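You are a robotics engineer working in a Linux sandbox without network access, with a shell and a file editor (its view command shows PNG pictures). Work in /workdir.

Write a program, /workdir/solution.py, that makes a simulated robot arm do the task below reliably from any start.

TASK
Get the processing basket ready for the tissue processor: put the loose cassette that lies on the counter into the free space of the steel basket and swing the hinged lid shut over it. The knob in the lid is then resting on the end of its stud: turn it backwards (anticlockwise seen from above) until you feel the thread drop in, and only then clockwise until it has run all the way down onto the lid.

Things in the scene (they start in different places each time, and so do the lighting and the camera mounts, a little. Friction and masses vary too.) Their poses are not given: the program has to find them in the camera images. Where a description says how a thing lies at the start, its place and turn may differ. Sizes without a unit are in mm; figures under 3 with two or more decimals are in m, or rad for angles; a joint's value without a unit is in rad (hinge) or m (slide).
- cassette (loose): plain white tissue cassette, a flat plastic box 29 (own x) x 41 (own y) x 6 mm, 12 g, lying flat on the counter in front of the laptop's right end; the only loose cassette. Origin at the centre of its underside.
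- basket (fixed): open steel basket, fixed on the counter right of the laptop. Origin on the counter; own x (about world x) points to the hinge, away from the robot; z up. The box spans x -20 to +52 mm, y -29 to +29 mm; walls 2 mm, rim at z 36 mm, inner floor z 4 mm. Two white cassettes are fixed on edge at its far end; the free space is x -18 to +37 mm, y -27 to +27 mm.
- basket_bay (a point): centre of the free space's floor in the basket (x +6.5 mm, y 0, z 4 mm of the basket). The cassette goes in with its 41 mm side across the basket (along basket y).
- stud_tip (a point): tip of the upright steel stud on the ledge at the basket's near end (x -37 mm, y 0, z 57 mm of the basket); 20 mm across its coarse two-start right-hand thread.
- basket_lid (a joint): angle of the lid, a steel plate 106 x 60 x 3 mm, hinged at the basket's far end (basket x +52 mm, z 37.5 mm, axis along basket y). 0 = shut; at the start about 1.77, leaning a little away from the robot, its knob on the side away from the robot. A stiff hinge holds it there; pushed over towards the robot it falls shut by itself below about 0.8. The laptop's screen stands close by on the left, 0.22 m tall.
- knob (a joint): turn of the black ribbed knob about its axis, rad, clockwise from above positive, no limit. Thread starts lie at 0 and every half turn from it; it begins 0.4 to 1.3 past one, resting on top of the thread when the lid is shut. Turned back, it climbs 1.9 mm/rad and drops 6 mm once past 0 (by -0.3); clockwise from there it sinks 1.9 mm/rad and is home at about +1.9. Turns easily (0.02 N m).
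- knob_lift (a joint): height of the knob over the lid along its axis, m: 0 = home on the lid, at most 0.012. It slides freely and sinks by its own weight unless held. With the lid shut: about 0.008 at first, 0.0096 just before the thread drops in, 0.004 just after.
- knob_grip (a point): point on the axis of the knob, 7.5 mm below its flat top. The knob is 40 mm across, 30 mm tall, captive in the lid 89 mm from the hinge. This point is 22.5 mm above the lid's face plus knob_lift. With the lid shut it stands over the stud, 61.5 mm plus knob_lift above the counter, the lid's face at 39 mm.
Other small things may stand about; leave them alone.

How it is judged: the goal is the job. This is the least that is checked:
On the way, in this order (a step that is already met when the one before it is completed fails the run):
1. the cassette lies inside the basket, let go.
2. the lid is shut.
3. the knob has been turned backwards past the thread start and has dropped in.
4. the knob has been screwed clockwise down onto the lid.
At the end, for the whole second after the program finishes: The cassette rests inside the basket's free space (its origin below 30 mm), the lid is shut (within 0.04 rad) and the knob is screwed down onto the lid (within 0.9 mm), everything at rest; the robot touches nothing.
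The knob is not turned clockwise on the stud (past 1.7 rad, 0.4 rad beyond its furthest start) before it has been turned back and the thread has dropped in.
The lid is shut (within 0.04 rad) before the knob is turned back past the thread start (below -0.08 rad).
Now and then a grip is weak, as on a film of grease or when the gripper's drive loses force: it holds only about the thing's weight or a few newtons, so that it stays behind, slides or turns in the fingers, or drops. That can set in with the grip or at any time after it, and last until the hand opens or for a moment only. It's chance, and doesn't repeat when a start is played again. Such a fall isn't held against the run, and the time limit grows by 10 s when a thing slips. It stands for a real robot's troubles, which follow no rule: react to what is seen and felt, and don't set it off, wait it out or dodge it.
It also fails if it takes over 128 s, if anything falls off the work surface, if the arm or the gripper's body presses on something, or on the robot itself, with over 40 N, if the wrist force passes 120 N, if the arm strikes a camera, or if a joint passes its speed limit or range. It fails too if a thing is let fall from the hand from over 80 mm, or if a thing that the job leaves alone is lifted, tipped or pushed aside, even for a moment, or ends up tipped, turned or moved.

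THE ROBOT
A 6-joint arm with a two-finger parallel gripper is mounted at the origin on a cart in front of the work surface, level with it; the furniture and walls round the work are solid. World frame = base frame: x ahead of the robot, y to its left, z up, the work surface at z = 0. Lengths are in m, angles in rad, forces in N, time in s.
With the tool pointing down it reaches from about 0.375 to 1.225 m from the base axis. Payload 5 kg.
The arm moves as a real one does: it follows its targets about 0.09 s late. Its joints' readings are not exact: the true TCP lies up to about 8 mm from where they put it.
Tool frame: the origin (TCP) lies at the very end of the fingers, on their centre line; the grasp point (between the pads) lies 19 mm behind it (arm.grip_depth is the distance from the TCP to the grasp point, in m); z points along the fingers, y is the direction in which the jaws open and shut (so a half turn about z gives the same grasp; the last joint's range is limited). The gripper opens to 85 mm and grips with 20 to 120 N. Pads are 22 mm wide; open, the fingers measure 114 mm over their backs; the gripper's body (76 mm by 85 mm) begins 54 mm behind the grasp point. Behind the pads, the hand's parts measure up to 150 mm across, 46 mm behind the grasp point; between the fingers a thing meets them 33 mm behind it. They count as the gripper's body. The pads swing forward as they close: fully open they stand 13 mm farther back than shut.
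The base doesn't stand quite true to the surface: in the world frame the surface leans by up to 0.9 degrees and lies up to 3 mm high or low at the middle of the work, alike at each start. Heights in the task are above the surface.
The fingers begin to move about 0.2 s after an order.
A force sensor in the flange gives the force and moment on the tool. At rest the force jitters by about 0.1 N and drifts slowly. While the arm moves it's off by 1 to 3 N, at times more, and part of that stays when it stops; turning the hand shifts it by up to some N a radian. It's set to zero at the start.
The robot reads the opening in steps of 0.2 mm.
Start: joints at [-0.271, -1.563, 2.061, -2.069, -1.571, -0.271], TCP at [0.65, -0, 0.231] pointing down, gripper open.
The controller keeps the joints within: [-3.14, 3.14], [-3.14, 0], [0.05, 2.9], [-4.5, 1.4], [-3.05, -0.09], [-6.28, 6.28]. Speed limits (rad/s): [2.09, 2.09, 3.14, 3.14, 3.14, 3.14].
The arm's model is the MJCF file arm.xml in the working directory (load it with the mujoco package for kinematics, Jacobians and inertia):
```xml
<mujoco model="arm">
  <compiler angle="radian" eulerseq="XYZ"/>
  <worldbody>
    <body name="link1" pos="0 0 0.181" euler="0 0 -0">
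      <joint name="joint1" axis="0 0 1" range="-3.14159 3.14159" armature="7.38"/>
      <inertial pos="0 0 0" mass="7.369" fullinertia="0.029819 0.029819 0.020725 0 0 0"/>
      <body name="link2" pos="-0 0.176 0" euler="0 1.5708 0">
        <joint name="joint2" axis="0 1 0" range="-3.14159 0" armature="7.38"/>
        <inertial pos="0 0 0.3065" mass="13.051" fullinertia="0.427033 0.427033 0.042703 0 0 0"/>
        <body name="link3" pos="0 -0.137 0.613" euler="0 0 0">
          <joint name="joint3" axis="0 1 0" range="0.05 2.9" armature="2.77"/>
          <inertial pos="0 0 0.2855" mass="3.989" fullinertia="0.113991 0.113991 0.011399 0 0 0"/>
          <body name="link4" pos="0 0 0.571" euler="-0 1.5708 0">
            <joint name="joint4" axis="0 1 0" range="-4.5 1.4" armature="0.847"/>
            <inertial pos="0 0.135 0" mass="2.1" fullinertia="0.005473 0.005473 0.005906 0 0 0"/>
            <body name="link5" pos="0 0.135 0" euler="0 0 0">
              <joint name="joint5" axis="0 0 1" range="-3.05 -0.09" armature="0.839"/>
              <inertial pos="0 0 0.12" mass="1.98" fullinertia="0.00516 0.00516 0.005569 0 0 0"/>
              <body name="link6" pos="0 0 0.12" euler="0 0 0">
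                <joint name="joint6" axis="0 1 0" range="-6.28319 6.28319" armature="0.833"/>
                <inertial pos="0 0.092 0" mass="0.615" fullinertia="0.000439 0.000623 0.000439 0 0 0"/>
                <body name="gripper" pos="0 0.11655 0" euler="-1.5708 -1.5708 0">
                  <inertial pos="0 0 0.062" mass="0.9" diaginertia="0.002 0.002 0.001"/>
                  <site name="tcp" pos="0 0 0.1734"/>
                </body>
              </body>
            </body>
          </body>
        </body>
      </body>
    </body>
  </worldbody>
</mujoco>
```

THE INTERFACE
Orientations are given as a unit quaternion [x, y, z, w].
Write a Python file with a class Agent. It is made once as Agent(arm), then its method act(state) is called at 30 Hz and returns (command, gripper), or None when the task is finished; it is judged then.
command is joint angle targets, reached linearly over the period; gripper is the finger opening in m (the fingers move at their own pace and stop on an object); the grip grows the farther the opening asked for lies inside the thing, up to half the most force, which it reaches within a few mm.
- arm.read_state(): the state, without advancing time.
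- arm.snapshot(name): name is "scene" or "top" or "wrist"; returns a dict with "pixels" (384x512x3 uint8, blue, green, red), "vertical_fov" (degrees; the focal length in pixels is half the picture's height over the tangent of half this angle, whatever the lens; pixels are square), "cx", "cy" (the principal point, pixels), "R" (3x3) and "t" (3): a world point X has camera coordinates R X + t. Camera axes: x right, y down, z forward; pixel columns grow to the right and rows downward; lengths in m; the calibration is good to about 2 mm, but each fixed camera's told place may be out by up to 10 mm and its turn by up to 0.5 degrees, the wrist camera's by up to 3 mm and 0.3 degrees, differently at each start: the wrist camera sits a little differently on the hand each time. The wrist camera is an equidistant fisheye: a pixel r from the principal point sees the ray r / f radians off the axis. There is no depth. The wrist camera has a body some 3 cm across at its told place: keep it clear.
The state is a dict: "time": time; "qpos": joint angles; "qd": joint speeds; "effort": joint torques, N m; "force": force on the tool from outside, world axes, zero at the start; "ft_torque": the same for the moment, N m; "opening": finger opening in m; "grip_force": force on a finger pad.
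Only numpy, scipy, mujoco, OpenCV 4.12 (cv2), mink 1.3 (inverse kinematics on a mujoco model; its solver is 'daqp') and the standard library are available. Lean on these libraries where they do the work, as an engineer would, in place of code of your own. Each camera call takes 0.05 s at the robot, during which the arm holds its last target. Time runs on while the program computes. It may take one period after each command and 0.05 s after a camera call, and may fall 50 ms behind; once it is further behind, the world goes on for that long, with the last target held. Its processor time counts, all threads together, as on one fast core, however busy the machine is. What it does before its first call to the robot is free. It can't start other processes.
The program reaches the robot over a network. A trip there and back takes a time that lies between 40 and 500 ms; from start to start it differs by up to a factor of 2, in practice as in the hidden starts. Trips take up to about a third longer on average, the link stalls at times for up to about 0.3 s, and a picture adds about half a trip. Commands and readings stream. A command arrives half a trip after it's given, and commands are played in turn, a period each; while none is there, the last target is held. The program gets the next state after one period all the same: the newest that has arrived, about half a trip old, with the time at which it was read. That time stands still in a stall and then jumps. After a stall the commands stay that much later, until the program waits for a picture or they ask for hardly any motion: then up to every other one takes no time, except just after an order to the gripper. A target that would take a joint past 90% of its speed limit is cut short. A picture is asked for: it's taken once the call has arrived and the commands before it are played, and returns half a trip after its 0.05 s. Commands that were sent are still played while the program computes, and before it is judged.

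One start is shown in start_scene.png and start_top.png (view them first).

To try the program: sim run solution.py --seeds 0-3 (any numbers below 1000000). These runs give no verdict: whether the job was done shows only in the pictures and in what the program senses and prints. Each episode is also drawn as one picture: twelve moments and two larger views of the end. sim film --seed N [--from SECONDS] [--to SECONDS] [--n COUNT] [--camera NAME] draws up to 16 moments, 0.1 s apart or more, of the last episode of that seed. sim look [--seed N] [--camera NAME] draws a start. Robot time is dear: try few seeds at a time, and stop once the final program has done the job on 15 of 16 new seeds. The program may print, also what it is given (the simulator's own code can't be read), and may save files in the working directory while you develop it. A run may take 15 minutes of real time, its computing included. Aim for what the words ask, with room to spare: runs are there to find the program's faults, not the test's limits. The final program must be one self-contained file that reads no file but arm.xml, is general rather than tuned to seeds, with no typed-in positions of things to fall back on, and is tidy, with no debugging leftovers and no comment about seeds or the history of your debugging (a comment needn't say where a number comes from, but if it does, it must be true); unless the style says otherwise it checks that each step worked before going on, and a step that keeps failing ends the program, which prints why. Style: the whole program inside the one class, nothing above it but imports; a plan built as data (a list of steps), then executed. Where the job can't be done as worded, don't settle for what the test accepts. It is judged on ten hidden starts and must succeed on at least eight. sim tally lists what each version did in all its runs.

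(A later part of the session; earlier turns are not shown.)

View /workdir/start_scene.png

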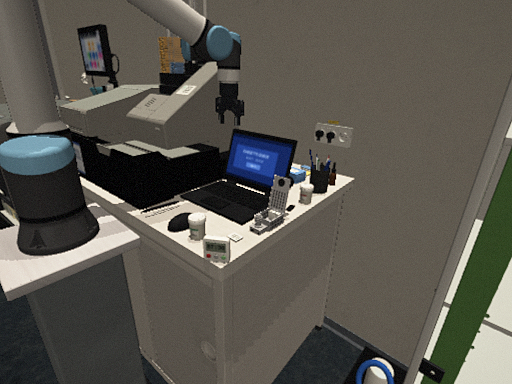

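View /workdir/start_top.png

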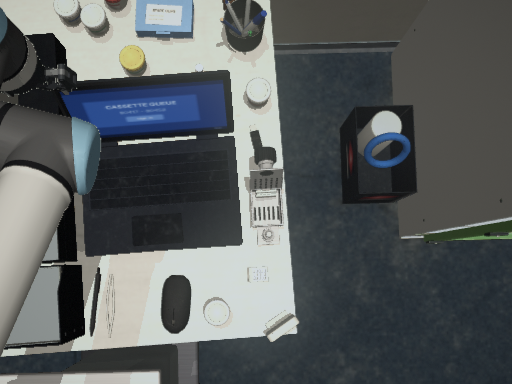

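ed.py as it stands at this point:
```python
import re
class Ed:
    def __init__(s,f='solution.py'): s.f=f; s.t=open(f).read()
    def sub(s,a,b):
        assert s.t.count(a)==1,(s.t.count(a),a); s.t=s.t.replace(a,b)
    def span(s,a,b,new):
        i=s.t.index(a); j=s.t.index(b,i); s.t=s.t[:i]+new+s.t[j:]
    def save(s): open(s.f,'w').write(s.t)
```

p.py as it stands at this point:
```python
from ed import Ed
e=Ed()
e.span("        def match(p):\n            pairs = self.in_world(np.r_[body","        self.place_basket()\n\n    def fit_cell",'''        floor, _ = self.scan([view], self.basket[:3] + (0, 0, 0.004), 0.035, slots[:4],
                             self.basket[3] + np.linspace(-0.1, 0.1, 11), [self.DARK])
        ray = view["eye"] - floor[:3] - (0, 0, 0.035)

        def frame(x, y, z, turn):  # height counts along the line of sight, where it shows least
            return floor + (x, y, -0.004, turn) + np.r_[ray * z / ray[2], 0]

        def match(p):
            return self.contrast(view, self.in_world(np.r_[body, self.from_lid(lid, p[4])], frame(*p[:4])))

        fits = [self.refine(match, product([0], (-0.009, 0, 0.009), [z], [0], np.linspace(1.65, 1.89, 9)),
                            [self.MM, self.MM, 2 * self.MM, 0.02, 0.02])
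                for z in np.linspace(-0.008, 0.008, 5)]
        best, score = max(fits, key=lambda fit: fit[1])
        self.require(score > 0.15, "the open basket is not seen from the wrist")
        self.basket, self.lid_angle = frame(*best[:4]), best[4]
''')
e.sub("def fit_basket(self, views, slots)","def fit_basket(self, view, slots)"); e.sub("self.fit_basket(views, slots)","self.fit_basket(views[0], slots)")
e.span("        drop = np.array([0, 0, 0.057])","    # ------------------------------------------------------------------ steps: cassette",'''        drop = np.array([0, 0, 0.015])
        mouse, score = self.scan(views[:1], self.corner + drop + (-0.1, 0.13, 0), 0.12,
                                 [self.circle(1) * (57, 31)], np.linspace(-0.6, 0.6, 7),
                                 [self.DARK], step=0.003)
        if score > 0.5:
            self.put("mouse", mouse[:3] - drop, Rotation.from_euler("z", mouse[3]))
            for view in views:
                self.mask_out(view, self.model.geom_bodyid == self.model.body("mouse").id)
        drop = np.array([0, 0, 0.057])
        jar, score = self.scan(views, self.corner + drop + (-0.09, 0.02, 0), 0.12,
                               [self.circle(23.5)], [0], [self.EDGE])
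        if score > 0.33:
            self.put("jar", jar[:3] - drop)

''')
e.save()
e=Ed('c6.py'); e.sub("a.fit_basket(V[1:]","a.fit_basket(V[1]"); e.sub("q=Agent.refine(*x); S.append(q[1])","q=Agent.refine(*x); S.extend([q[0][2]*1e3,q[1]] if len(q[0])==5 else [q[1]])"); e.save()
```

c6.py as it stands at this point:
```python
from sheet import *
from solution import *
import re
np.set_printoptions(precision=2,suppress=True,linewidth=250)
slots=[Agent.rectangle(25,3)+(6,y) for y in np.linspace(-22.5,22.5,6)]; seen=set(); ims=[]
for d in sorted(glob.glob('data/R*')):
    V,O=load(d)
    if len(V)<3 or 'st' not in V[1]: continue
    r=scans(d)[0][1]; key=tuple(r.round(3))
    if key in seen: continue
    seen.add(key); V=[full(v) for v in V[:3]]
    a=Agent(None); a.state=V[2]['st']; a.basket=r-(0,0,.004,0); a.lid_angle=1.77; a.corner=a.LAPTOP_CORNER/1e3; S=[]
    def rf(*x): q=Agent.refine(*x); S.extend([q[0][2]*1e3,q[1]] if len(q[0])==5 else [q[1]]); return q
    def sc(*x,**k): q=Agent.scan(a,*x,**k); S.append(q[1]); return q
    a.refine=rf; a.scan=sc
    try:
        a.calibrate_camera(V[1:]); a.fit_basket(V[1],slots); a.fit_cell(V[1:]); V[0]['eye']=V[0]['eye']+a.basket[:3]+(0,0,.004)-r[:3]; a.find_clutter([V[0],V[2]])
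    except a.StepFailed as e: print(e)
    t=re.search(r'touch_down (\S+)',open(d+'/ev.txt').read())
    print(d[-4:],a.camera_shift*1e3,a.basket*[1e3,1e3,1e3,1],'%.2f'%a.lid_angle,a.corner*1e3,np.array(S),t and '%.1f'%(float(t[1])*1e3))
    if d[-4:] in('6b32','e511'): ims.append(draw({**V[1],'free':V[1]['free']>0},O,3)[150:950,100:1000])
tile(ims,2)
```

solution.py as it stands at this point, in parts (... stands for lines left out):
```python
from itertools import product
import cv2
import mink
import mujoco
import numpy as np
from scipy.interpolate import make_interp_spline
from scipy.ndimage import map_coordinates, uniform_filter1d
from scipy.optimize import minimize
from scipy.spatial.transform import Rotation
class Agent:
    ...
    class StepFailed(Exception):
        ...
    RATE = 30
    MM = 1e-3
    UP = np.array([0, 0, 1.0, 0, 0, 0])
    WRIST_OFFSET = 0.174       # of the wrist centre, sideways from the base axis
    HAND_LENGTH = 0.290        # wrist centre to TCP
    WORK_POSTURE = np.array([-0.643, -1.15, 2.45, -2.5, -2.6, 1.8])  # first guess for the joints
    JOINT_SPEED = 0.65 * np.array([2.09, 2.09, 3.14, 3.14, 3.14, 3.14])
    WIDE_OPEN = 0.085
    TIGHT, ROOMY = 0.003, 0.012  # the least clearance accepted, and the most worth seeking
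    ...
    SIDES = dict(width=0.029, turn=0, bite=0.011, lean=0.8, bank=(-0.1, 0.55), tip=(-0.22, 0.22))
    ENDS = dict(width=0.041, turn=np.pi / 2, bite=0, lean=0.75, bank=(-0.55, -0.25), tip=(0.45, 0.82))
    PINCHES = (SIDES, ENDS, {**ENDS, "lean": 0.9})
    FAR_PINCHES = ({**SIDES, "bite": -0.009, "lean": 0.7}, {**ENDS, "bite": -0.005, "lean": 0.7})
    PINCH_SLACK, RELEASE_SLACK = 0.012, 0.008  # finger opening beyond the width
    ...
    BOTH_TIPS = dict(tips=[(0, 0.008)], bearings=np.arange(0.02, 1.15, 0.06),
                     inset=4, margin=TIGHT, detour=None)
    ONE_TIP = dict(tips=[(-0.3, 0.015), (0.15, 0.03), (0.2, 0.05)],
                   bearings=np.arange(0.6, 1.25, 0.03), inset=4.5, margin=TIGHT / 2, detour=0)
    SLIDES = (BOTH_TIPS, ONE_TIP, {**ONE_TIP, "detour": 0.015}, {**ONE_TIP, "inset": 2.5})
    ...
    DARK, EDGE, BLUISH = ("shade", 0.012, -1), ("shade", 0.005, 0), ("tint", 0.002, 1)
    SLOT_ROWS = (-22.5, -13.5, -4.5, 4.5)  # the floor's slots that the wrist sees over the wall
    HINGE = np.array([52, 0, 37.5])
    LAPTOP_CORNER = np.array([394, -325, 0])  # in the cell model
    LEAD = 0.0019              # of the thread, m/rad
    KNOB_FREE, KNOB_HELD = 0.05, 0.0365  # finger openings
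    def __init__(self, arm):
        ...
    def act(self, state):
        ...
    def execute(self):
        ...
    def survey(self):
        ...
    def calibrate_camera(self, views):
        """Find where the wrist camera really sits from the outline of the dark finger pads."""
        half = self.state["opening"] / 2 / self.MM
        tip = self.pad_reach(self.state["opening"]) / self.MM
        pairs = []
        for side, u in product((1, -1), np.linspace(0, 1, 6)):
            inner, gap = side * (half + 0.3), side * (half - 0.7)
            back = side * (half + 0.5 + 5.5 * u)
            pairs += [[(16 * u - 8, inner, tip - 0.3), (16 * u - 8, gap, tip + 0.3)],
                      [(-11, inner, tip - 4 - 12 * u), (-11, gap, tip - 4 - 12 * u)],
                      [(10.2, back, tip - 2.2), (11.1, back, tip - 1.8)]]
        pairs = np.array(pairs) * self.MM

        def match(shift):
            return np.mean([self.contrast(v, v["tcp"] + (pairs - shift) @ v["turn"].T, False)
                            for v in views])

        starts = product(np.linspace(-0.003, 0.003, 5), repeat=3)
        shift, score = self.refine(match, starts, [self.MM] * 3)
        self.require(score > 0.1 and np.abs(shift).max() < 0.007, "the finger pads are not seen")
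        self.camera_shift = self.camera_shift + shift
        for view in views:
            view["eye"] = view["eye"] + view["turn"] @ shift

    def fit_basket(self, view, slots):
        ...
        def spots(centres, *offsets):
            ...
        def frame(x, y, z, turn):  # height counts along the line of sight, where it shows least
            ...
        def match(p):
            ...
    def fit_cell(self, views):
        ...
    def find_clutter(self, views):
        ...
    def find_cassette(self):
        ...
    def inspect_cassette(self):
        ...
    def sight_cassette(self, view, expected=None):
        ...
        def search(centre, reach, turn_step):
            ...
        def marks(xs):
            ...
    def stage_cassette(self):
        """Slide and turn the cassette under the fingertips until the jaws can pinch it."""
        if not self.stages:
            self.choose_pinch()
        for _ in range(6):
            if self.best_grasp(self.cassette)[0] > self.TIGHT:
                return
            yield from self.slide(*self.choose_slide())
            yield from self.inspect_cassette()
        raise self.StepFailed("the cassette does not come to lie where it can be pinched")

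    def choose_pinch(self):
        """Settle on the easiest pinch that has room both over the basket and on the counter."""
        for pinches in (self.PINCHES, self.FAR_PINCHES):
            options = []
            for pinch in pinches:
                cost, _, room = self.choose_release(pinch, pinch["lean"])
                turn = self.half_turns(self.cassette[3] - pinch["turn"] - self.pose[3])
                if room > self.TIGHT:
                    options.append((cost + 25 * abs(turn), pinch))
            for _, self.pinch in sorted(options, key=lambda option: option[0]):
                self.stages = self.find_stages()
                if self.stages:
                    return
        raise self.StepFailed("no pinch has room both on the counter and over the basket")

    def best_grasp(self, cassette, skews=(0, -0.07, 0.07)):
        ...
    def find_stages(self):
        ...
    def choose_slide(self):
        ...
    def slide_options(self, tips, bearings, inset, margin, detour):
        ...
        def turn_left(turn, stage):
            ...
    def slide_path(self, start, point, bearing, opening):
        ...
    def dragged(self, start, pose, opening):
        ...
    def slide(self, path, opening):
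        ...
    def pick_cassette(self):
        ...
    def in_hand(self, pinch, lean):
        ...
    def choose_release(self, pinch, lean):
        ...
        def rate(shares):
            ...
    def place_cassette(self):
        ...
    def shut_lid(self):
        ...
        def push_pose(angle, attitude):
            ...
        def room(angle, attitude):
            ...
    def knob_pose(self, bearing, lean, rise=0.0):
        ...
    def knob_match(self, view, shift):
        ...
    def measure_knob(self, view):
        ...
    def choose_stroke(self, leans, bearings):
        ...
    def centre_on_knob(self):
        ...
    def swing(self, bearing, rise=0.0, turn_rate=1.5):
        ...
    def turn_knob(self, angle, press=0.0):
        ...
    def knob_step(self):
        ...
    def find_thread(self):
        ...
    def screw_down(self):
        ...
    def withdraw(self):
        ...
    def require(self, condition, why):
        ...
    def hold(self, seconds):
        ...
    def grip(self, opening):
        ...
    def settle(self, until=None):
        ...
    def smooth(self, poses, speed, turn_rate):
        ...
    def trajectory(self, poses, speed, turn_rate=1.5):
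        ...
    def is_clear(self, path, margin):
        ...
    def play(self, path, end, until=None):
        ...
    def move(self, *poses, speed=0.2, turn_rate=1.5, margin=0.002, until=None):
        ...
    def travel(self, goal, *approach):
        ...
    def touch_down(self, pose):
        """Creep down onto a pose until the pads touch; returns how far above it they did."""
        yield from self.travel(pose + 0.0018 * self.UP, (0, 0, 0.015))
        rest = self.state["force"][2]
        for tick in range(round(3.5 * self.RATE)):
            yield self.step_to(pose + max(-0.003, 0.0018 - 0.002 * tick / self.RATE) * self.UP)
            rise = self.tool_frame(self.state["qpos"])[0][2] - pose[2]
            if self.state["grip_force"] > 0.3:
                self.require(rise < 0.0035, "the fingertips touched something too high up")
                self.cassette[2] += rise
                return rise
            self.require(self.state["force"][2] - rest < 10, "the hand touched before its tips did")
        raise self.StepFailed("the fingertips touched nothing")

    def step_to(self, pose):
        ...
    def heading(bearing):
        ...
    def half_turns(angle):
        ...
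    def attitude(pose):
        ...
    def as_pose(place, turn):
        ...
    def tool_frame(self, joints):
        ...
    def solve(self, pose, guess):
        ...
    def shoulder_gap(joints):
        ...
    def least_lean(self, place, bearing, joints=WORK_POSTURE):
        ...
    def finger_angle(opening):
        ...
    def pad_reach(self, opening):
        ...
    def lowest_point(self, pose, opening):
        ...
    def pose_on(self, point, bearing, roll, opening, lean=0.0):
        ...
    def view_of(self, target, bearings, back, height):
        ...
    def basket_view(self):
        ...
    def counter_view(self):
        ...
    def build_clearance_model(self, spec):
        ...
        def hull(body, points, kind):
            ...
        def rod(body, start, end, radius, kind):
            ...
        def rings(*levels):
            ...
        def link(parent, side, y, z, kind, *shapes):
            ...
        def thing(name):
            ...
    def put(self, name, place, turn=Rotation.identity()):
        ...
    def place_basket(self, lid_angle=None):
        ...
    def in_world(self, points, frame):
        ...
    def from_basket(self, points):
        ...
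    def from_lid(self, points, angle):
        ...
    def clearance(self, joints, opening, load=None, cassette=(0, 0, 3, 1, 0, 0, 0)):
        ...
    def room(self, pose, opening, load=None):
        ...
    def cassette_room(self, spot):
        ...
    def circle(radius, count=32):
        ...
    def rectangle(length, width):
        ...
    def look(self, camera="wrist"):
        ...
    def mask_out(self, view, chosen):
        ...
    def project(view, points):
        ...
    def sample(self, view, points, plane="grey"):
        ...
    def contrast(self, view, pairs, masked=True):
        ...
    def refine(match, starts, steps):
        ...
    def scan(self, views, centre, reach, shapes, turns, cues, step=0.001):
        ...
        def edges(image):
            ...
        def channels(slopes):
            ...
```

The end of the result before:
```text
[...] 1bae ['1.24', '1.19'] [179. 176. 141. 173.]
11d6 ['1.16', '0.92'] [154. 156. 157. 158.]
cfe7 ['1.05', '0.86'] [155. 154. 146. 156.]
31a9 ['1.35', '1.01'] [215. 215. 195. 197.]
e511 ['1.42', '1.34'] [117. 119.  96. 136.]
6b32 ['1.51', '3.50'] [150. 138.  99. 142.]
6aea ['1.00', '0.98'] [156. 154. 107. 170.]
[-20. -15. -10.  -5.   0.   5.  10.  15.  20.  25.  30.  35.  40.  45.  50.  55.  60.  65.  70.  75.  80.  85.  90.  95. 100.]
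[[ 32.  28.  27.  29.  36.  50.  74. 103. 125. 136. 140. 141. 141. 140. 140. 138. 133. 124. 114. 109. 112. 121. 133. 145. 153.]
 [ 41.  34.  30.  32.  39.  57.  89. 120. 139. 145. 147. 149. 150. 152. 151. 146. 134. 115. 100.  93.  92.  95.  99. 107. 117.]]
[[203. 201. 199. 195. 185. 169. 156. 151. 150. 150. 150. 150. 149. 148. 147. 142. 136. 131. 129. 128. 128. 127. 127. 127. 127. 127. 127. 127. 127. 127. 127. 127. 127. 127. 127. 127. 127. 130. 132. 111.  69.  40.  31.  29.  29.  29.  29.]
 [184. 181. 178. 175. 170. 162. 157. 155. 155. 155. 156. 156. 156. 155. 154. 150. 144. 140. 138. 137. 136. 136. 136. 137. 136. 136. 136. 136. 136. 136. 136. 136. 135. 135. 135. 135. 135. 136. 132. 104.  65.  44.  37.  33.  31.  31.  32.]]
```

```bash
cd /workdir && cat > p.py <<'E'
from ed import Ed
e=Ed()
e.span('        """Find where the wrist camera really sits',"        def match(shift)",'''        """Find where the wrist camera really sits from the pads' grey backs on the black fingers."""
        half = self.state["opening"] / 2 / self.MM
        tip = self.pad_reach(self.state["opening"]) / self.MM
        pairs = []
        for side, u in product((1, -1), np.linspace(0, 1, 8)):
            pairs += [[(11, side * (half + out), tip - 4 - 24 * u) for out in (0.4, 1.8)],
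                      [(11, side * (half + 3 + 3 * u), tip - back) for back in (38.5, 36.5)]]
        pairs = np.array(pairs) * self.MM

''')
e.sub("product(np.linspace(-0.003, 0.003, 5), repeat=3)","product(np.linspace(-0.004, 0.004, 7), repeat=3)")
e.sub("np.linspace(-0.008, 0.008, 5)]","(-0.005, 0, 0.005)]")
e.save()
E
python p.py; python c6.py
```

```text
5492 [-0.09 -1.24  3.72] [ 438.27 -371.58    7.53    0.04] 1.71 [ 392.98 -327.94    7.53] [ 0.76  0.95 -4.23  0.32 -4.25  0.32  7.53  0.36  0.6   0.96  0.71] None
5495 [ 2.43 -1.42  2.21] [ 450.98 -381.39    2.61   -0.09] 1.78 [ 391.34 -329.04    2.61] [0.56 0.95 2.61 0.52 2.22 0.52 2.64 0.52 0.37 0.96 0.85] None
5542 [-0.4  -1.15  0.13] [ 500.86 -378.38    3.82   -0.08] 1.77 [ 392.64 -328.01    3.82] [0.72 0.99 3.82 0.47 3.8  0.47 3.82 0.47 0.54 0.92 0.7 ] None
6296 [ 0.18 -0.25  2.97] [ 477.88 -374.45    2.83   -0.06] 1.74 [ 392.66 -327.82    2.83] [0.79 0.99 2.89 0.43 2.83 0.43 3.01 0.43 0.63 0.97 0.58] None
6368 [-1.73 -1.84  0.91] [ 490.5  -376.28    3.31   -0.05] 1.72 [ 392.79 -328.27    3.31] [0.81 0.99 3.22 0.42 3.31 0.42 3.37 0.42 0.6  0.96 0.55] None
7480 [ 0.94 -0.03  3.15] [ 415.83 -382.4     3.15    0.04] 1.80 [ 391.71 -328.88    3.15] [0.76 0.98 3.18 0.54 2.87 0.54 3.15 0.54 0.72 0.89 0.75] None
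5600 [ 0.15 -2.27  3.29] [ 495.   -381.78    3.17    0.05] 1.79 [ 391.05 -328.96    3.17] [0.69 0.98 3.15 0.36 3.17 0.36 3.16 0.36 0.47 0.9  0.75] None
7146 [1.85 0.76 1.33] [ 501.95 -382.      3.37   -0.07] 1.76 [ 391.73 -328.51    3.37] [0.81 0.99 3.37 0.54 3.35 0.54 3.32 0.54 0.52 0.98 0.81] None
8160 [ 2.47 -1.88  1.87] [ 441.1  -379.11    2.79   -0.1 ] 1.73 [ 391.73 -328.58    2.79] [0.61 0.96 2.79 0.51 2.44 0.51 2.89 0.51 0.72 0.94 0.8 ] None
4146 [-0.08 -2.58  1.36] [ 469.42 -378.23    3.35    0.07] 1.77 [ 393.14 -328.23    3.35] [0.76 0.97 3.36 0.38 3.35 0.38 3.46 0.38 0.6  0.96 0.61] None
994a [ 2.46 -0.52  3.32] [ 405.39 -383.53    3.09    0.03] 1.79 [ 391.9  -328.95    3.09] [0.77 0.95 3.09 0.53 2.75 0.53 3.23 0.53 0.68 0.93 0.82] -1.1
5d3f [-2.34  0.73  1.62] [ 393.45 -383.38    2.7     0.03] 1.78 [ 391.31 -329.64    2.7 ] [ 0.79  0.96 -3.3   0.28  2.7   0.44  2.69  0.44  0.67  0.96  0.8 ] -0.9
aa17 [1.37 0.74 2.98] [ 444.4  -384.56    3.65   -0.03] 1.71 [ 392.38 -329.29    3.65] [0.64 0.99 3.57 0.42 3.66 0.42 3.65 0.42 0.63 0.95 0.7 ] -1.5
1bae [ 0.3  -2.48  3.72] [ 496.07 -373.9     3.7    -0.05] 1.72 [ 391.09 -328.45    3.7 ] [0.78 0.99 3.94 0.49 3.7  0.49 3.81 0.49 0.51 0.97 0.82] -1.2
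11d6 [-0.38 -0.31  1.38] [ 479.38 -377.52    3.53   -0.06] 1.77 [ 392.72 -328.73    3.53] [0.81 0.99 3.48 0.46 3.53 0.46 3.56 0.46 0.63 0.98 0.83] -1.0
cfe7 [ 0.58 -0.46  1.31] [ 503.41 -378.74    3.29    0.  ] 1.78 [ 392.23 -327.92    3.29] [0.79 0.97 3.08 0.4  3.29 0.4  3.3  0.4  0.55 0.93 0.56] -0.3
31a9 [ 0.85 -0.36  3.31] [ 477.42 -383.36    2.87   -0.03] 1.75 [ 392.54 -329.23    2.87] [0.84 0.97 2.87 0.52 2.87 0.52 2.97 0.52 0.56 0.96 0.27] -0.8
e511 [ 0.17 -2.51  2.65] [ 464.65 -379.94    3.03    0.07] 1.74 [ 392.22 -329.61    3.03] [0.68 0.96 3.03 0.56 3.05 0.56 2.99 0.56 0.37 0.96 0.74] -1.3
6b32 [-1.5  -0.97  4.65] [ 482.28 -379.61    2.66   -0.04] 1.75 [ 392.7  -328.64    2.66] [0.75 0.99 2.66 0.51 2.71 0.51 2.84 0.51 0.55 0.95 0.8 ] None
6aea [-0.12 -0.05  1.17] [ 499.59 -374.14    3.6    -0.07] 1.77 [ 392.39 -327.76    3.6 ] [0.76 0.98 3.6  0.51 3.56 0.51 3.59 0.51 0.51 0.97 0.77] -1.4
```

```bash
cd /workdir && cat > p.py <<'E'
from ed import Ed
e=Ed()
e.span("        def match(p):\n            return self.contrast(view, self.in_world(np.r_[body","        best, score = max(fits",'''        def match(p):
            pairs = np.r_[body, self.from_lid(lid, p[4])]
            return self.contrast(view, self.in_world(pairs, frame(*p[:4])))

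        # The slots repeat, so the first match may be one slot out.
        heights, angles = np.linspace(-0.009, 0.009, 7), np.linspace(1.65, 1.89, 13)
        fits = [self.refine(match, product([0], [y], heights, [turn], angles),
                            [self.MM, self.MM, 2 * self.MM, 0.02, 0.02])
                for y, turn in product((-0.009, 0, 0.009), (-0.025, 0, 0.025))]
''')
e.save()
e=Ed('c6.py'); e.sub("[q[0][2]*1e3,q[1]] if","[q[1]] if"); e.save()
E
python p.py; time python c6.py
```

```text
5492 [-0.09 -1.24  3.72] [ 439.06 -381.76    3.06    0.01] 1.72 [ 392.64 -328.84    3.06] [0.76 0.95 0.3  0.22 0.22 0.5  0.5  0.32 0.36 0.36 0.23 0.65 0.98 0.84] None
5495 [ 2.43 -1.42  2.21] [ 450.98 -381.39    2.62   -0.09] 1.78 [ 391.34 -329.03    2.62] [0.56 0.95 0.52 0.52 0.52 0.3  0.34 0.34 0.22 0.23 0.23 0.37 0.96 0.85] None
5542 [-0.4  -1.15  0.13] [ 500.86 -378.38    3.8    -0.08] 1.77 [ 392.63 -328.      3.8 ] [0.72 0.99 0.47 0.47 0.47 0.37 0.37 0.37 0.27 0.28 0.28 0.54 0.92 0.7 ] None
6296 [ 0.18 -0.25  2.97] [ 477.88 -374.4     2.93   -0.06] 1.74 [ 392.7  -327.78    2.93] [0.79 0.99 0.43 0.43 0.43 0.34 0.34 0.34 0.25 0.26 0.26 0.63 0.97 0.59] None
6368 [-1.73 -1.84  0.91] [ 490.51 -376.29    3.29   -0.05] 1.72 [ 392.79 -328.27    3.29] [0.81 0.99 0.42 0.42 0.42 0.35 0.35 0.35 0.25 0.23 0.24 0.6  0.96 0.55] None
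7480 [ 0.94 -0.03  3.15] [ 415.82 -382.38    3.2     0.04] 1.80 [ 391.71 -328.87    3.2 ] [0.76 0.98 0.54 0.54 0.54 0.41 0.41 0.41 0.28 0.3  0.3  0.72 0.89 0.75] None
5600 [ 0.15 -2.27  3.29] [ 495.   -381.78    3.15    0.05] 1.79 [ 391.05 -328.97    3.15] [0.69 0.98 0.36 0.36 0.36 0.3  0.3  0.3  0.24 0.23 0.23 0.47 0.9  0.75] None
7146 [1.85 0.76 1.33] [ 501.95 -382.01    3.35   -0.07] 1.77 [ 391.71 -328.51    3.35] [0.81 0.99 0.54 0.54 0.54 0.41 0.41 0.41 0.28 0.29 0.29 0.52 0.98 0.81] None
8160 [ 2.47 -1.88  1.87] [ 441.11 -379.13    2.76   -0.1 ] 1.73 [ 391.72 -328.59    2.76] [0.61 0.96 0.51 0.51 0.51 0.35 0.35 0.35 0.26 0.26 0.26 0.72 0.94 0.8 ] None
4146 [-0.08 -2.58  1.36] [ 469.42 -378.25    3.33    0.07] 1.77 [ 393.13 -328.24    3.33] [0.76 0.97 0.38 0.38 0.38 0.28 0.31 0.31 0.25 0.25 0.25 0.6  0.96 0.61] None
994a [ 2.46 -0.52  3.32] [ 405.38 -383.51    3.13    0.03] 1.79 [ 391.9  -328.92    3.13] [0.77 0.95 0.29 0.29 0.28 0.53 0.53 0.53 0.4  0.4  0.4  0.68 0.93 0.82] -1.1
5d3f [-2.34  0.73  1.62] [ 393.47 -383.41    2.66    0.03] 1.78 [ 391.3  -329.63    2.66] [0.79 0.96 0.44 0.44 0.44 0.34 0.34 0.34 0.26 0.26 0.26 0.67 0.96 0.8 ] -0.9
aa17 [1.37 0.74 2.98] [ 444.4  -384.56    3.66   -0.03] 1.71 [ 392.38 -329.29    3.66] [0.64 0.99 0.22 0.22 0.22 0.42 0.42 0.42 0.26 0.26 0.3  0.63 0.95 0.7 ] -1.5
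1bae [ 0.3  -2.48  3.72] [ 496.07 -373.88    3.75   -0.05] 1.72 [ 391.09 -328.45    3.75] [0.78 0.99 0.49 0.49 0.49 0.36 0.36 0.36 0.26 0.27 0.27 0.51 0.97 0.82] -1.2
11d6 [-0.38 -0.31  1.38] [ 479.37 -377.51    3.54   -0.06] 1.77 [ 392.73 -328.71    3.54] [0.81 0.99 0.46 0.46 0.46 0.36 0.36 0.36 0.28 0.29 0.29 0.63 0.98 0.83] -1.0
cfe7 [ 0.58 -0.46  1.31] [ 503.4  -378.74    3.29    0.  ] 1.78 [ 392.23 -327.92    3.29] [0.79 0.97 0.4  0.4  0.4  0.28 0.34 0.34 0.25 0.25 0.26 0.55 0.93 0.56] -0.3
31a9 [ 0.85 -0.36  3.31] [ 477.42 -383.35    2.9    -0.03] 1.75 [ 392.55 -329.25    2.9 ] [0.84 0.97 0.52 0.52 0.52 0.33 0.33 0.38 0.26 0.26 0.29 0.56 0.96 0.27] -0.8
e511 [ 0.17 -2.51  2.65] [ 464.64 -379.93    3.06    0.07] 1.74 [ 392.23 -329.59    3.06] [0.68 0.96 0.56 0.56 0.36 0.36 0.36 0.36 0.25 0.26 0.26 0.37 0.96 0.75] -1.3
6b32 [-1.5  -0.97  4.65] [ 482.28 -379.6     2.68   -0.04] 1.75 [ 392.69 -328.62    2.68] [0.75 0.99 0.3  0.3  0.3  0.51 0.51 0.51 0.35 0.38 0.38 0.55 0.95 0.8 ] None
6aea [-0.12 -0.05  1.17] [ 499.6  -374.15    3.56   -0.07] 1.77 [ 392.54 -327.79    3.56] [0.76 0.98 0.31 0.31 0.23 0.51 0.51 0.51 0.4  0.4  0.4  0.51 0.97 0.77] -1.4

real	0m9.454s
user	0m9.994s
sys	0m0.088s
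```

```bash
cd /workdir && cat > p.py <<'E'
from ed import Ed
e=Ed()
e.sub("product((-0.009, 0, 0.009), (-0.025, 0, 0.025))","product((-0.018, -0.009, 0), (-0.025, 0, 0.025))")
e.sub("may be one slot out","may be a slot or two out")
e.span("        for _ in range(6):\n            if self.best_grasp","    def choose_pinch",'''        slides = 0
        while self.best_grasp(self.cassette)[0] < self.TIGHT:
            self.require(slides < 8, "the cassette does not come to lie where it can be pinched")
            slides += 1
            yield from self.slide(*self.choose_slide())
            yield from self.inspect_cassette()

''')
e.sub("range(round(3.5 * self.RATE))","range(4 * self.RATE)"); e.sub("max(-0.003, 0.0018","max(-0.0045, 0.0018")
e.sub("score > 0.1 and np.abs(shift).max() < 0.007, \"the finger pads","score > 0.2 and np.abs(shift).max() < 0.008, \"the finger pads")
e.save()
E
python p.py; awk 'length>100{print FILENAME": "FNR": "length}' solution.py; sed -n 1,600p solution.py
```

```text
solution.py: 43: 102
solution.py: 150: 101
solution.py: 336: 105
solution.py: 354: 101
solution.py: 472: 101
solution.py: 566: 101
solution.py: 641: 102
solution.py: 692: 101
solution.py: 813: 101
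solution.py: 853: 102
solution.py: 890: 105
solution.py: 1030: 106
from itertools import product

import cv2
import mink
import mujoco
import numpy as np
from scipy.interpolate import make_interp_spline
from scipy.ndimage import map_coordinates, uniform_filter1d
from scipy.optimize import minimize
from scipy.spatial.transform import Rotation


class Agent:
    """Loads the cassette into the basket, shuts the lid and screws the knob down.

    The cassette printer stands in the way of the robot's shoulder, so the base cannot turn far
    enough to hold the hand upright over the work. The hand leans in from the laptop's side
    instead, and its poses are chosen against a clearance model of the arm and the cell.

    A pose is (x, y, z, bearing, lean, roll): the TCP, the compass direction from the TCP to the
    wrist, the hand's angle from upright, and its turn about its own axis (0: jaws level, camera
    on top). Shapes are given in mm; everything else is in m, rad, N and s.
    """

    class StepFailed(Exception):
        """A step did not do what it should; the message says why."""

    RATE = 30
    MM = 1e-3
    UP = np.array([0, 0, 1.0, 0, 0, 0])

    WRIST_OFFSET = 0.174       # of the wrist centre, sideways from the base axis
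    HAND_LENGTH = 0.290        # wrist centre to TCP
    WORK_POSTURE = np.array([-0.643, -1.15, 2.45, -2.5, -2.6, 1.8])  # first guess for the joints
    JOINT_SPEED = 0.65 * np.array([2.09, 2.09, 3.14, 3.14, 3.14, 3.14])
    WIDE_OPEN = 0.085
    TIGHT, ROOMY = 0.003, 0.012  # the least clearance accepted, and the most worth seeking

    # Ways to pinch the cassette: the width between the pads, the turn from the hand's bearing to
    # the cassette's length, how far off its middle the pads bite, the hand's least lean, and the
    # bank (about its length) and tip (about its width) from which it lands flat when let go.
    SIDES = dict(width=0.029, turn=0, bite=0.011, lean=0.8, bank=(-0.1, 0.55), tip=(-0.22, 0.22))
    ENDS = dict(width=0.041, turn=np.pi / 2, bite=0, lean=0.75, bank=(-0.55, -0.25), tip=(0.45, 0.82))
    PINCHES = (SIDES, ENDS, {**ENDS, "lean": 0.9})
    FAR_PINCHES = ({**SIDES, "bite": -0.009, "lean": 0.7}, {**ENDS, "bite": -0.005, "lean": 0.7})
    PINCH_SLACK, RELEASE_SLACK = 0.012, 0.008  # finger opening beyond the width
    # Ways to slide the cassette: rolls and openings of the hand, its bearings, how far inside the
    # top face's edge it presses (mm), the least clearance, and, for a slide that goes only half
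    # way, its detour along x. Both fingertips together can turn the cassette; one alone only
    # draws it along, but reaches farther.
    BOTH_TIPS = dict(tips=[(0, 0.008)], bearings=np.arange(0.02, 1.15, 0.06),
                     inset=4, margin=TIGHT, detour=None)
    ONE_TIP = dict(tips=[(-0.3, 0.015), (0.15, 0.03), (0.2, 0.05)],
                   bearings=np.arange(0.6, 1.25, 0.03), inset=4.5, margin=TIGHT / 2, detour=0)
    SLIDES = (BOTH_TIPS, ONE_TIP, {**ONE_TIP, "detour": 0.015}, {**ONE_TIP, "inset": 2.5})
    # Cues for outlines: picture plane, slope that counts as an edge, and whether the inside is
    # higher (1), lower (-1) or either (0). White plastic is a shade bluer than the counter.
    DARK, EDGE, BLUISH = ("shade", 0.012, -1), ("shade", 0.005, 0), ("tint", 0.002, 1)
    SLOT_ROWS = (-22.5, -13.5, -4.5, 4.5)  # the floor's slots that the wrist sees over the wall
    HINGE = np.array([52, 0, 37.5])
    LAPTOP_CORNER = np.array([394, -325, 0])  # in the cell model
    LEAD = 0.0019              # of the thread, m/rad
    KNOB_FREE, KNOB_HELD = 0.05, 0.0365  # finger openings

    def __init__(self, arm):
        cv2.setNumThreads(1)
        self.arm = arm
        spec = mujoco.MjSpec.from_file("arm.xml")
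        self.chain = mink.Configuration(spec.compile())
        self.tcp_task = mink.FrameTask("tcp", "site", position_cost=1.0, orientation_cost=1.0)
        self.model = self.build_clearance_model(spec)
        self.data = mujoco.MjData(self.model)

        self.state = self.joints = self.pose = None
        self.opening = self.WIDE_OPEN
        self.camera_shift = np.zeros(3)  # true minus told place of the wrist camera, tool axes
        self.load = None                 # cassette's place and turn in the tool frame, if moved
        self.corner = self.basket = self.lid_angle = None
        self.cassette = self.bevel = self.pinch = self.stages = self.release = None
        self.knob = self.stroke = self.drop_level = None

        # A step that fails sends the plan back to "retry" (by default to itself).
        self.plan = [
            dict(name="survey the counter", do=self.survey, tries=2),
            dict(name="find the cassette", do=self.find_cassette, tries=2),
            dict(name="slide the cassette within reach", do=self.stage_cassette, tries=3,
                 retry="find the cassette"),
            dict(name="pick the cassette up", do=self.pick_cassette, tries=4,
                 retry="find the cassette"),
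            dict(name="put the cassette into the basket", do=self.place_cassette, tries=3,
                 retry="find the cassette"),
            dict(name="shut the lid", do=self.shut_lid, tries=2),
            dict(name="centre the hand on the knob", do=self.centre_on_knob, tries=2),
            dict(name="turn the knob back until it drops in", do=self.find_thread, tries=2),
            dict(name="screw the knob down", do=self.screw_down, tries=2),
            dict(name="withdraw", do=self.withdraw, tries=2),
        ]
        self.commands = self.execute()

    def act(self, state):
        self.state = state
        return next(self.commands, None)

    def execute(self):
        self.joints = np.array(self.state["qpos"])
        place, turn = self.tool_frame(self.joints)
        self.pose = np.r_[place, np.arctan2(turn[1, 0], turn[0, 0]) + np.pi, 0, 0]
        names = [step["name"] for step in self.plan]
        failures = dict.fromkeys(names, 0)
        index = 0
        while index < len(self.plan):
            step, name = self.plan[index], names[index]
            try:
                yield from step["do"]()
                index += 1
            except self.StepFailed as why:
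                failures[name] += 1
                if failures[name] == step["tries"]:
                    print(f"Giving up: could not {name}: {why}")
                    return
                print(f"Trying again to {name}: {why}")
                index = names.index(step.get("retry", name))
        print("Done: cassette in the basket, lid shut, knob screwed down")

    # ------------------------------------------------------------------ steps: survey

    def survey(self):
        """Find the basket, the laptop's corner and the clutter; calibrate the wrist camera."""
        top = yield from self.look("top")
        middle = top["eye"] + top["R"][2] * (0.004 - top["eye"][2]) / top["R"][2, 2]
        slots = [self.rectangle(25, 3) + (6, y) for y in np.linspace(-22.5, 22.5, 6)]
        rough, score = self.scan([top], middle, 0.25, slots, np.linspace(-0.2, 0.2, 5), [self.DARK])
        self.require(score > 0.3, "no basket in the top picture")
        self.basket, self.lid_angle = rough - (0, 0, 0.004, 0), 1.77
        self.place_basket()

        yield from self.move(self.pose + (-0.03, -0.05, 0.08, 0, 0, 0), margin=None, speed=0.3)
        yield from self.travel(self.basket_view())
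        views = [(yield from self.look())]
        self.corner = self.LAPTOP_CORNER * self.MM
        yield from self.travel(self.counter_view())
        views.append((yield from self.look()))
        self.calibrate_camera(views)
        self.fit_basket(views[0], slots)
        self.fit_cell(views)
        top["eye"] = top["eye"] + self.basket[:3] + (0, 0, 0.004) - rough[:3]
        self.find_clutter([top, views[1]])

    def calibrate_camera(self, views):
        """Find where the wrist camera really sits from the pads' grey backs on the black fingers."""
        half = self.state["opening"] / 2 / self.MM
        tip = self.pad_reach(self.state["opening"]) / self.MM
        pairs = []
        for side, u in product((1, -1), np.linspace(0, 1, 8)):
            pairs += [[(11, side * (half + out), tip - 4 - 24 * u) for out in (0.4, 1.8)],
                      [(11, side * (half + 3 + 3 * u), tip - back) for back in (38.5, 36.5)]]
        pairs = np.array(pairs) * self.MM

        def match(shift):
            return np.mean([self.contrast(v, v["tcp"] + (pairs - shift) @ v["turn"].T, False)
                            for v in views])

        starts = product(np.linspace(-0.004, 0.004, 7), repeat=3)
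        shift, score = self.refine(match, starts, [self.MM] * 3)
        self.require(score > 0.2 and np.abs(shift).max() < 0.008, "the finger pads are not seen")
        self.camera_shift = self.camera_shift + shift
        for view in views:
            view["eye"] = view["eye"] + view["turn"] @ shift

    def fit_basket(self, view, slots):
        """Fit the basket's pose and the lid's angle to their dark slots and holes."""
        def spots(centres, *offsets):
            return [[c, np.add(c, np.multiply(o, s))]
                    for c, o, s in product(centres, offsets, (1, -1))]

        body = np.array(
            spots(product(np.linspace(-4, 16, 6), self.SLOT_ROWS, [4.3]), (0, 3, 0))
            + [[(6 + 11.5 * s, y, 4.3), (6 + 13.5 * s, y, 4.3)]
               for y, s in product(self.SLOT_ROWS, (1, -1))]
            + spots(product(range(-12, 37, 8), [-27], (12.5, 24.5)), (3, 0, 0), (0, 0, 6)))
        lid = np.array(
            spots(product(np.linspace(-57.5, -10, 6), range(-20, 21, 10), [-1.5]),
                  (4.7, 0, 0), (0, 3, 0))
            + [[(x * r - 89, y * r, -1.5) for r in (10.5, 12.5)] for x, y in self.circle(1)])

        floor, _ = self.scan([view], self.basket[:3] + (0, 0, 0.004), 0.035, slots[:4],
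                             self.basket[3] + np.linspace(-0.1, 0.1, 11), [self.DARK])
        ray = view["eye"] - floor[:3] - (0, 0, 0.035)

        def frame(x, y, z, turn):  # height counts along the line of sight, where it shows least
            return floor + (x, y, -0.004, turn) + np.r_[ray * z / ray[2], 0]

        def match(p):
            pairs = np.r_[body, self.from_lid(lid, p[4])]
            return self.contrast(view, self.in_world(pairs, frame(*p[:4])))

        # The slots repeat, so the first match may be a slot or two out.
        heights, angles = np.linspace(-0.009, 0.009, 7), np.linspace(1.65, 1.89, 13)
        fits = [self.refine(match, product([0], [y], heights, [turn], angles),
                            [self.MM, self.MM, 2 * self.MM, 0.02, 0.02])
                for y, turn in product((-0.018, -0.009, 0), (-0.025, 0, 0.025))]
        best, score = max(fits, key=lambda fit: fit[1])
        self.require(score > 0.15, "the open basket is not seen from the wrist")
        self.basket, self.lid_angle = frame(*best[:4]), best[4]
        self.place_basket()

    def fit_cell(self, views):
        """Shift the model of the furniture onto the laptop's corner as the wrist sees it."""
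        front, side = np.array([-0.047, 1, 0]), np.array([1, 0.047, 0])
        pairs = np.array([[along * d + across * s + (0, 0, 18) for s in (0.8, -0.8)]
                          for along, across in ((front, side), (side, front))
                          for d in range(5, 60, 4)]) * self.MM
        height = self.basket[2]
        best, score = self.refine(
            lambda p: np.mean([self.contrast(v, pairs + np.r_[p, height]) for v in views]),
            self.corner[:2] + list(product(np.linspace(-0.012, 0.012, 9), repeat=2)), [self.MM] * 2)
        self.require(score > 0.1, "the laptop's corner is not where the cell model has it")
        self.corner = np.r_[best, height]
        self.put("cell", self.corner - self.LAPTOP_CORNER * self.MM)

    def find_clutter(self, views):
        """Enter the specimen jar and the mouse into the clearance model if they are near."""
        drop = np.array([0, 0, 0.015])
        mouse, score = self.scan(views[:1], self.corner + drop + (-0.1, 0.13, 0), 0.12,
                                 [self.circle(1) * (57, 31)], np.linspace(-0.6, 0.6, 7),
                                 [self.DARK], step=0.003)
        if score > 0.5:
            self.put("mouse", mouse[:3] - drop, Rotation.from_euler("z", mouse[3]))
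            for view in views:
                self.mask_out(view, self.model.geom_bodyid == self.model.body("mouse").id)
        drop = np.array([0, 0, 0.057])
        jar, score = self.scan(views, self.corner + drop + (-0.09, 0.02, 0), 0.12,
                               [self.circle(23.5)], [0], [self.EDGE])
        if score > 0.33:
            self.put("jar", jar[:3] - drop)

    # ------------------------------------------------------------------ steps: cassette

    def find_cassette(self):
        """Search the counter in front of the laptop's right end."""
        self.load = None
        yield from self.travel(self.counter_view())
        yield from self.grip(self.WIDE_OPEN)
        self.sight_cassette((yield from self.look()))
        yield from self.inspect_cassette()

    def inspect_cassette(self):
        """Measure the cassette's place and heading from close by."""
        place = self.cassette[:3]
        yield from self.travel(self.view_of(place, (0.4, 0.55, 0.7, 0.85, 1.0), 0.07, 0.055))
        self.sight_cassette((yield from self.look()), place)

    def sight_cassette(self, view, expected=None):
        """Locate the cassette by the outline of its top face, first where it is expected."""
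        def search(centre, reach, turn_step):
            return self.scan([view], centre + (0, 0, 0.006), reach, [self.rectangle(37, 29)],
                             np.arange(0, np.pi, turn_step), [self.EDGE, self.BLUISH])

        self.mask_out(view, self.model.geom_bodyid == self.model.body("basket").id)
        face, score = (None, 0) if expected is None else search(expected, 0.02, 0.05)
        if score < 0.6:
            face, score = search(self.corner + (-0.05, 0.005, 0), 0.1, 0.1)
        self.require(score > 0.42, "the cassette is not seen on the counter")

        # The top face stops 4 mm short of the end that has the printed bevel, and its dimples
        # run close to the other end.
        def marks(xs):
            lines = [[(x, y, 0) for y in range(-11, 12)] for x in xs]
            shade, _ = self.sample(view, self.in_world(lines, face), "shade")
            return np.abs(np.diff(shade)).clip(0, 0.01).mean()

        dimples, label = np.arange(11, 15), np.array([19.5, 20.5])
        self.bevel = np.tanh(1500 * (marks(-dimples) - marks(dimples))
                             + 200 * (marks(label) - marks(-label)))
        self.cassette = np.r_[self.in_world((2 * self.bevel, 0, -6), face), face[3]]
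< truncated lines 288-347 >
...y), key=lambda option: option[0])
            for _, start, point, bearing, opening in options[:60] + options[60::len(options) // 100 + 1]:
                path = self.slide_path(start, point, bearing, opening)
                apart = min(self.cassette_room(self.cassette) - 0.001, 0.005)
                if all(self.cassette_room(self.dragged(start, pose, opening)) > apart
                       and self.room(pose, opening) > way["margin"] for pose in path):
                    return list(self.slide_path(start, point, bearing, opening)), opening
        raise self.StepFailed("no fingertip reaches the cassette past the printer and the basket")

    def slide_options(self, tips, bearings, inset, margin, detour):
        """Cost, start pose, end point, end bearing and opening of slides onto the stages."""
        def turn_left(turn, stage):
            off = abs(self.half_turns(
                self.cassette[3] + turn - self.pinch["turn"] - np.median(stage["pinches"])))
            return 0.2 * off + max(0, off - np.ptp(stage["pinches"]) / 2)

        for x, y, (roll, opening) in product(np.linspace(-1, 1, 5) * (18.5 - inset),
                                             np.linspace(-1, 1, 3) * (14.5 - inset), tips):
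            offset = self.in_world((x - 2 * self.bevel, y, 6), self.cassette) - self.cassette[:3]
            if offset @ self.heading(self.WORK_POSTURE[0] + np.pi / 2) < (0.007 if roll else -0.003):
                continue
            for bearing in bearings:
                start = self.pose_on(self.cassette[:3] + offset, bearing, roll, opening)
                room = self.room(start, opening)
                for stage in self.stages if room > margin else ():
                    spot = stage["spot"]
                    if detour is not None:
                        spot = (spot + self.cassette[:3]) / 2 + (detour, 0, 0)
                    turns = {end: 0 if roll else end - bearing for end in stage["presses"]}
                    ends = sorted(turns, key=lambda end: turn_left(turns[end], stage))
                    for end in ends[:2] + ends[3::3]:
                        cost = (turn_left(turns[end], stage) + 12 * np.linalg.norm(offset[:2])
                                - 50 * min(room, 3 * self.TIGHT) - 0.02 * stage["scope"])
                        point = spot + Rotation.from_euler("z", turns[end]).apply(offset)
                        yield cost, start, point, end, opening

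    def slide_path(self, start, point, bearing, opening):
        """Poses that carry the pressing point level and straight to a point.

        The hand turns late if the cassette turns with it, and otherwise early.
        """
        origin = start[:3] + self.lowest_point(start, opening)
        for u in np.linspace(0, 1, 13):
            turned = u ** (0.7 if start[5] else 2)
            yield self.pose_on(origin + u * (point - origin) * (1, 1, 0),
                               start[3] + turned * (bearing - start[3]), start[5], opening)

    def dragged(self, start, pose, opening):
        """Where the cassette lies once the fingertips have dragged it from start to pose."""
        turn = 0 if start[5] else pose[3] - start[3]
        origin, point = (p[:3] + self.lowest_point(p, opening) for p in (start, pose))
        place = point + Rotation.from_euler("z", turn).apply(self.cassette[:3] - origin)
        return np.r_[place, self.cassette[3] + turn]

    def slide(self, path, opening):
        self.opening = opening
        rise = yield from self.touch_down(path[0])
        lift = 0
        for pose in self.smooth(path + (rise - 0.0008) * self.UP, speed=0.05, turn_rate=0.5):
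            lift += 0.00009 * (self.state["grip_force"] - 7) / self.RATE  # 7 N on each pad
            yield self.step_to(pose + max(lift, -0.0015) * self.UP)
        self.cassette = self.dragged(path[0], path[-1], opening)

    def pick_cassette(self):
        width = self.pinch["width"]
        _, grasp = self.best_grasp(self.cassette)
        _, self.release, room = self.choose_release(self.pinch, grasp[4])
        self.require(room > self.TIGHT, "the hand has no room over the basket")
        self.opening = width + self.PINCH_SLACK
        rise = yield from self.touch_down(grasp)
        dip = (self.pad_reach(width) - self.pad_reach(self.opening)) * np.cos(grasp[4])
        yield from self.move(grasp + (rise + dip + 0.0006) * self.UP, margin=None)
        yield from self.grip(width - 0.004)
        yield from self.move(self.pose + 0.02 * self.UP, speed=0.06, margin=None)
        yield from self.settle()
        if self.state["grip_force"] < 10:
            yield from self.move(self.pose - 0.013 * self.UP, speed=0.06, margin=None)
            yield from self.grip(width + self.PINCH_SLACK)
            raise self.StepFailed("the cassette is not held firmly")
        self.load = self.in_hand(self.pinch, grasp[4])

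    def in_hand(self, pinch, lean):
        """The cassette's place and turn in the tool frame once pinched at this lean."""
        pose = np.array([0, 0, 0, 0, lean, 0])
        place = self.lowest_point(pose, pinch["width"]) - (pinch["bite"], 0, 0.0006)
        to_tool = self.attitude(pose).inv()
        return to_tool.apply(place), to_tool * Rotation.from_euler("z", pinch["turn"])

    def choose_release(self, pinch, lean):
        """Cost, pose and clearance for holding the cassette low, square and level in the bay."""
        load = self.in_hand(pinch, lean)
        corners = list(product((-20.5, 20.5), (-14.5, 14.5), (0, 6)))
        low, high = np.transpose([(-0.15, 0.25), pinch["bank"], pinch["tip"], (0, 1), (20, 48)])

        def rate(shares):
            skew, bank, tip, along, height = low + np.clip(shares, 0, 1) * (high - low)
            turn = Rotation.from_euler("ZYX", [np.pi / 2 - skew, tip, bank])
            least, most = turn.apply(corners).min(axis=0), turn.apply(corners).max(axis=0)
            place = (np.interp(along, (0, 1), (-14 - least[0], 34 - most[0])),
                     23.5 - most[1], height - least[2])
            hand = Rotation.from_euler("z", self.basket[3]) * turn * load[1].inv()
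            pose = self.as_pose(self.from_basket(place) - hand.apply(load[0]), hand.as_matrix())
            room = self.room(pose, pinch["width"] + self.RELEASE_SLACK, load)
            cost = height + 40 * abs(skew) + 20 * (abs(bank) + abs(tip)) + 10 * abs(along - 0.5)
            return cost + 30000 * max(0, 1.3 * self.TIGHT - room), pose, room

        thirds = (0.2, 0.5, 0.8)
        starts = product((0.2, 0.5), thirds, thirds, (0.1, 0.5), (0.6, 0.9))
        return rate(self.refine(lambda shares: -rate(shares)[0] / 500, starts, [0.1] * 5)[0])

    def place_cassette(self):
        yield from self.travel(self.release, (0, 0, 0.02))
        yield from self.hold(0.2)
        yield from self.grip(self.pinch["width"] + self.RELEASE_SLACK)
        yield from self.hold(0.25)
        self.load = None
        yield from self.travel(self.view_of(self.from_basket((8, 0, 4)), (1.2, 1.35), 0.06, 0.09))
        view = yield from self.look()
        slots = [[(x, y + d, 4.3) for d in (0, -4.5, 4.5)]
                 for x, y in product(range(-4, 17, 2), self.SLOT_ROWS)]
        shade, _ = self.sample(view, self.from_basket(slots), "shade")
        hidden = np.mean(np.abs(shade[:, 1:].max(axis=1) - shade[:, 0]) < 0.25)
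        self.require(hidden > 0.15, "the cassette does not cover the slots in the basket's floor")

    # ------------------------------------------------------------------ steps: lid

    def shut_lid(self):
        """Push the lid over from behind, below the knob, until it falls shut."""
        def push_pose(angle, attitude):
            pose = np.r_[0, 0, 0, attitude]
            pad = self.from_basket(self.from_lid((-46, 26, 23), angle))
            pose[:3] = pad + self.attitude(pose).apply((0, 0, 0.01))
            return pose

        def room(angle, attitude):
            self.place_basket(angle)
            offsets = [(0, 0, 0), *(approach if angle == self.lid_angle else [])]
            return min(self.room(push_pose(angle, attitude) + np.r_[o, 0, 0, 0], 0) for o in offsets)

        approach = Rotation.from_euler("z", self.basket[3]).apply(
            [(-0.04, 0.026, 0), (-0.02, 0.026, 0), (0, 0.021, 0)])
        angles = np.linspace(self.lid_angle, 0.25, 9)
        attitudes = list(product(np.arange(0.85, 1.9, 0.1), (0.75, 0.82, 0.89, 0.96), [-1.0]))
        keys = [max(attitudes, key=lambda a: min(room(angle, a), 0.006) - 0.001 * abs(a[0] - 1.3))
                for angle in angles[::4]]
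        arc = list(zip(angles, make_interp_spline((0, 4, 8), keys, k=1)(range(9))))
        clearance = min(room(*point) for point in arc)
        self.place_basket()
        self.require(clearance > self.TIGHT, "the hand has no room behind the lid")

        self.opening = 0
        yield from self.travel(push_pose(*arc[0]), *approach)
        yield from self.move(*(push_pose(*point) for point in arc), speed=0.07, margin=None)
        self.place_basket(0)
        yield from self.travel(self.view_of(self.from_basket((-20, 0, 50)), (0.9, 1.1), 0.07, 0.07))
        self.knob = self.from_basket((-37, 0, 77))
        self.measure_knob((yield from self.look()))
        self.require(self.knob[2] - self.basket[2] < 0.082, "the lid is not down")

    # ------------------------------------------------------------------ steps: knob

    def knob_pose(self, bearing, lean, rise=0.0):
        """The pose that has the pads on either side of the knob's upper part."""
        pose = np.r_[self.knob + (0, 0, rise - 0.009), bearing, lean, 0]
        pose[:3] += self.attitude(pose).apply((0, 0, 0.009))
        return pose

    def knob_match(self, view, shift):
        """Contrast along the edge of the paler disc on the knob's top, were it shifted so."""
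        pairs = np.array([[(*(ray * r), 0) for r in (12.7, 11.5)] for ray in self.circle(1, 48)])
        return self.contrast(view, self.knob + shift + pairs * self.MM)

    def measure_knob(self, view):
        """Update the height of the knob's top; returns how far it has sunk."""
        (rise,), score = self.refine(lambda p: self.knob_match(view, (0, 0, p[0])),
                                     np.arange(-0.009, 0.009, 0.001)[:, None], [self.MM])
        self.require(score > 0.1, "the knob is not seen over the stud")
        self.knob[2] += rise
        return -rise

    def choose_stroke(self, leans, bearings):
        """The widest swing about the knob: its clockwise and anticlockwise ends, and the lean."""
        swings = []
        for lean in leans:
            free = []
            for bearing in bearings:
                if self.room(self.knob_pose(bearing, lean, -0.009), self.KNOB_FREE) > self.TIGHT:
                    free.append(bearing)
                elif free:
                    break
            if len(free) > 1:
                swings.append((free[0], free[-1], lean))
        self.require(swings, "the hand has no room at the knob")
        return max(swings, key=lambda s: s[1] - s[0] - 0.3 * s[2])

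    def centre_on_knob(self):
        """Put the fingers round the knob and sight it from both ends of their swing."""
        self.stroke = self.choose_stroke(np.arange(0.78, 1.36, 0.04), np.arange(0.5, 1.6, 0.05))
        low, high, lean = self.stroke
        self.opening = self.KNOB_FREE
        yield from self.travel(self.knob_pose(high, lean), (0, 0, 0.025))
        views = [(yield from self.look())]
        yield from self.swing(low)
        views.append((yield from self.look()))
        shift, score = self.refine(lambda p: np.mean([self.knob_match(view, p) for view in views]),
                                   product((-0.002, 0, 0.002), repeat=3), [self.MM] * 3)
        self.require(score > 0.1 and np.abs(shift).max() < 0.008, "the knob is not over the stud")
        self.knob += shift
        self.basket[:2] += shift[:2]
        self.place_basket(0)
        self.stroke = self.choose_stroke(lean + np.linspace(-0.02, 0.06, 5),
                                         np.arange(low - 0.1, high + 0.1, 0.02))

    def swing(self, bearing, rise=0.0, turn_rate=1.5):
        """Swing the hand about the knob's axis to a bearing, rising evenly on the way."""
        path = [self.knob_pose(b, self.stroke[2], z)
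                for b, z in np.linspace((self.pose[3], 0), (bearing, rise), 9)]
        yield from self.move(*path, margin=None, turn_rate=turn_rate)

    def turn_knob(self, angle, press=0.0):
        """Turn the knob clockwise (back if negative) along its thread, let go, and look.

        The hand sinks by press beyond what the thread asks. Returns the force with which the
        knob held the hand up at the end, and how far it has sunk since it was last seen.
        """
        start, end = sorted(self.stroke[:2], reverse=bool(angle > 0))
        strokes = int(np.ceil(angle / (start - end) - 1e-6))
        for _ in range(strokes):
            yield from self.grip(self.KNOB_FREE)
            yield from self.swing(start)
            yield from self.grip(self.KNOB_HELD)
            yield from self.swing(start - angle / strokes, -self.LEAD * angle / strokes - press, 0.8)
        yield from self.settle()
        held = self.state["force"][2]
        yield from self.grip(self.KNOB_FREE)
        sunk = self.measure_knob((yield from self.look()))
        return held - self.state["force"][2], sunk

    def knob_step(self):
        """The angle turned between checks: whole strokes, enough to show the thread's lead."""
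        stroke = self.stroke[1] - self.stroke[0]
        return stroke * np.ceil(0.23 / stroke)

    def find_thread(self):
        """Turn back, pressing lightly, until the thread gives way under the knob."""
        for _ in np.arange(0, 2.0, self.knob_step()):
            support, sunk = yield from self.turn_knob(-self.knob_step(), press=0.0003)
            # A slip of the fingers feels the same, so the camera has to confirm the drop.
            if support < 2.5 or sunk > 0.003:
                _, further = yield from self.turn_knob(-0.15)  # well clear of the thread's start
                if sunk + further > 0.003:
                    self.drop_level = self.knob[2]
                    return
        raise self.StepFailed("the thread has not dropped in")

    def screw_down(self):
        """Turn clockwise until the knob is felt to land on the lid and seen to stop sinking."""
        stalls = 0
        for _ in np.arange(0, 4.0, self.knob_step()):
            support, sunk = yield from self.turn_knob(self.knob_step())
            low_enough = self.drop_level - self.knob[2] > 0.0033
            stalls = stalls + 1 if low_enough and sunk < 0.6 * self.LEAD * self.knob_step() else 0
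            # One stall without the lid's push may only be a slip of the fingers.
            if stalls >= (1 if support > 5 else 2):
                return
        raise self.StepFailed("the knob does not run down onto the lid")
```

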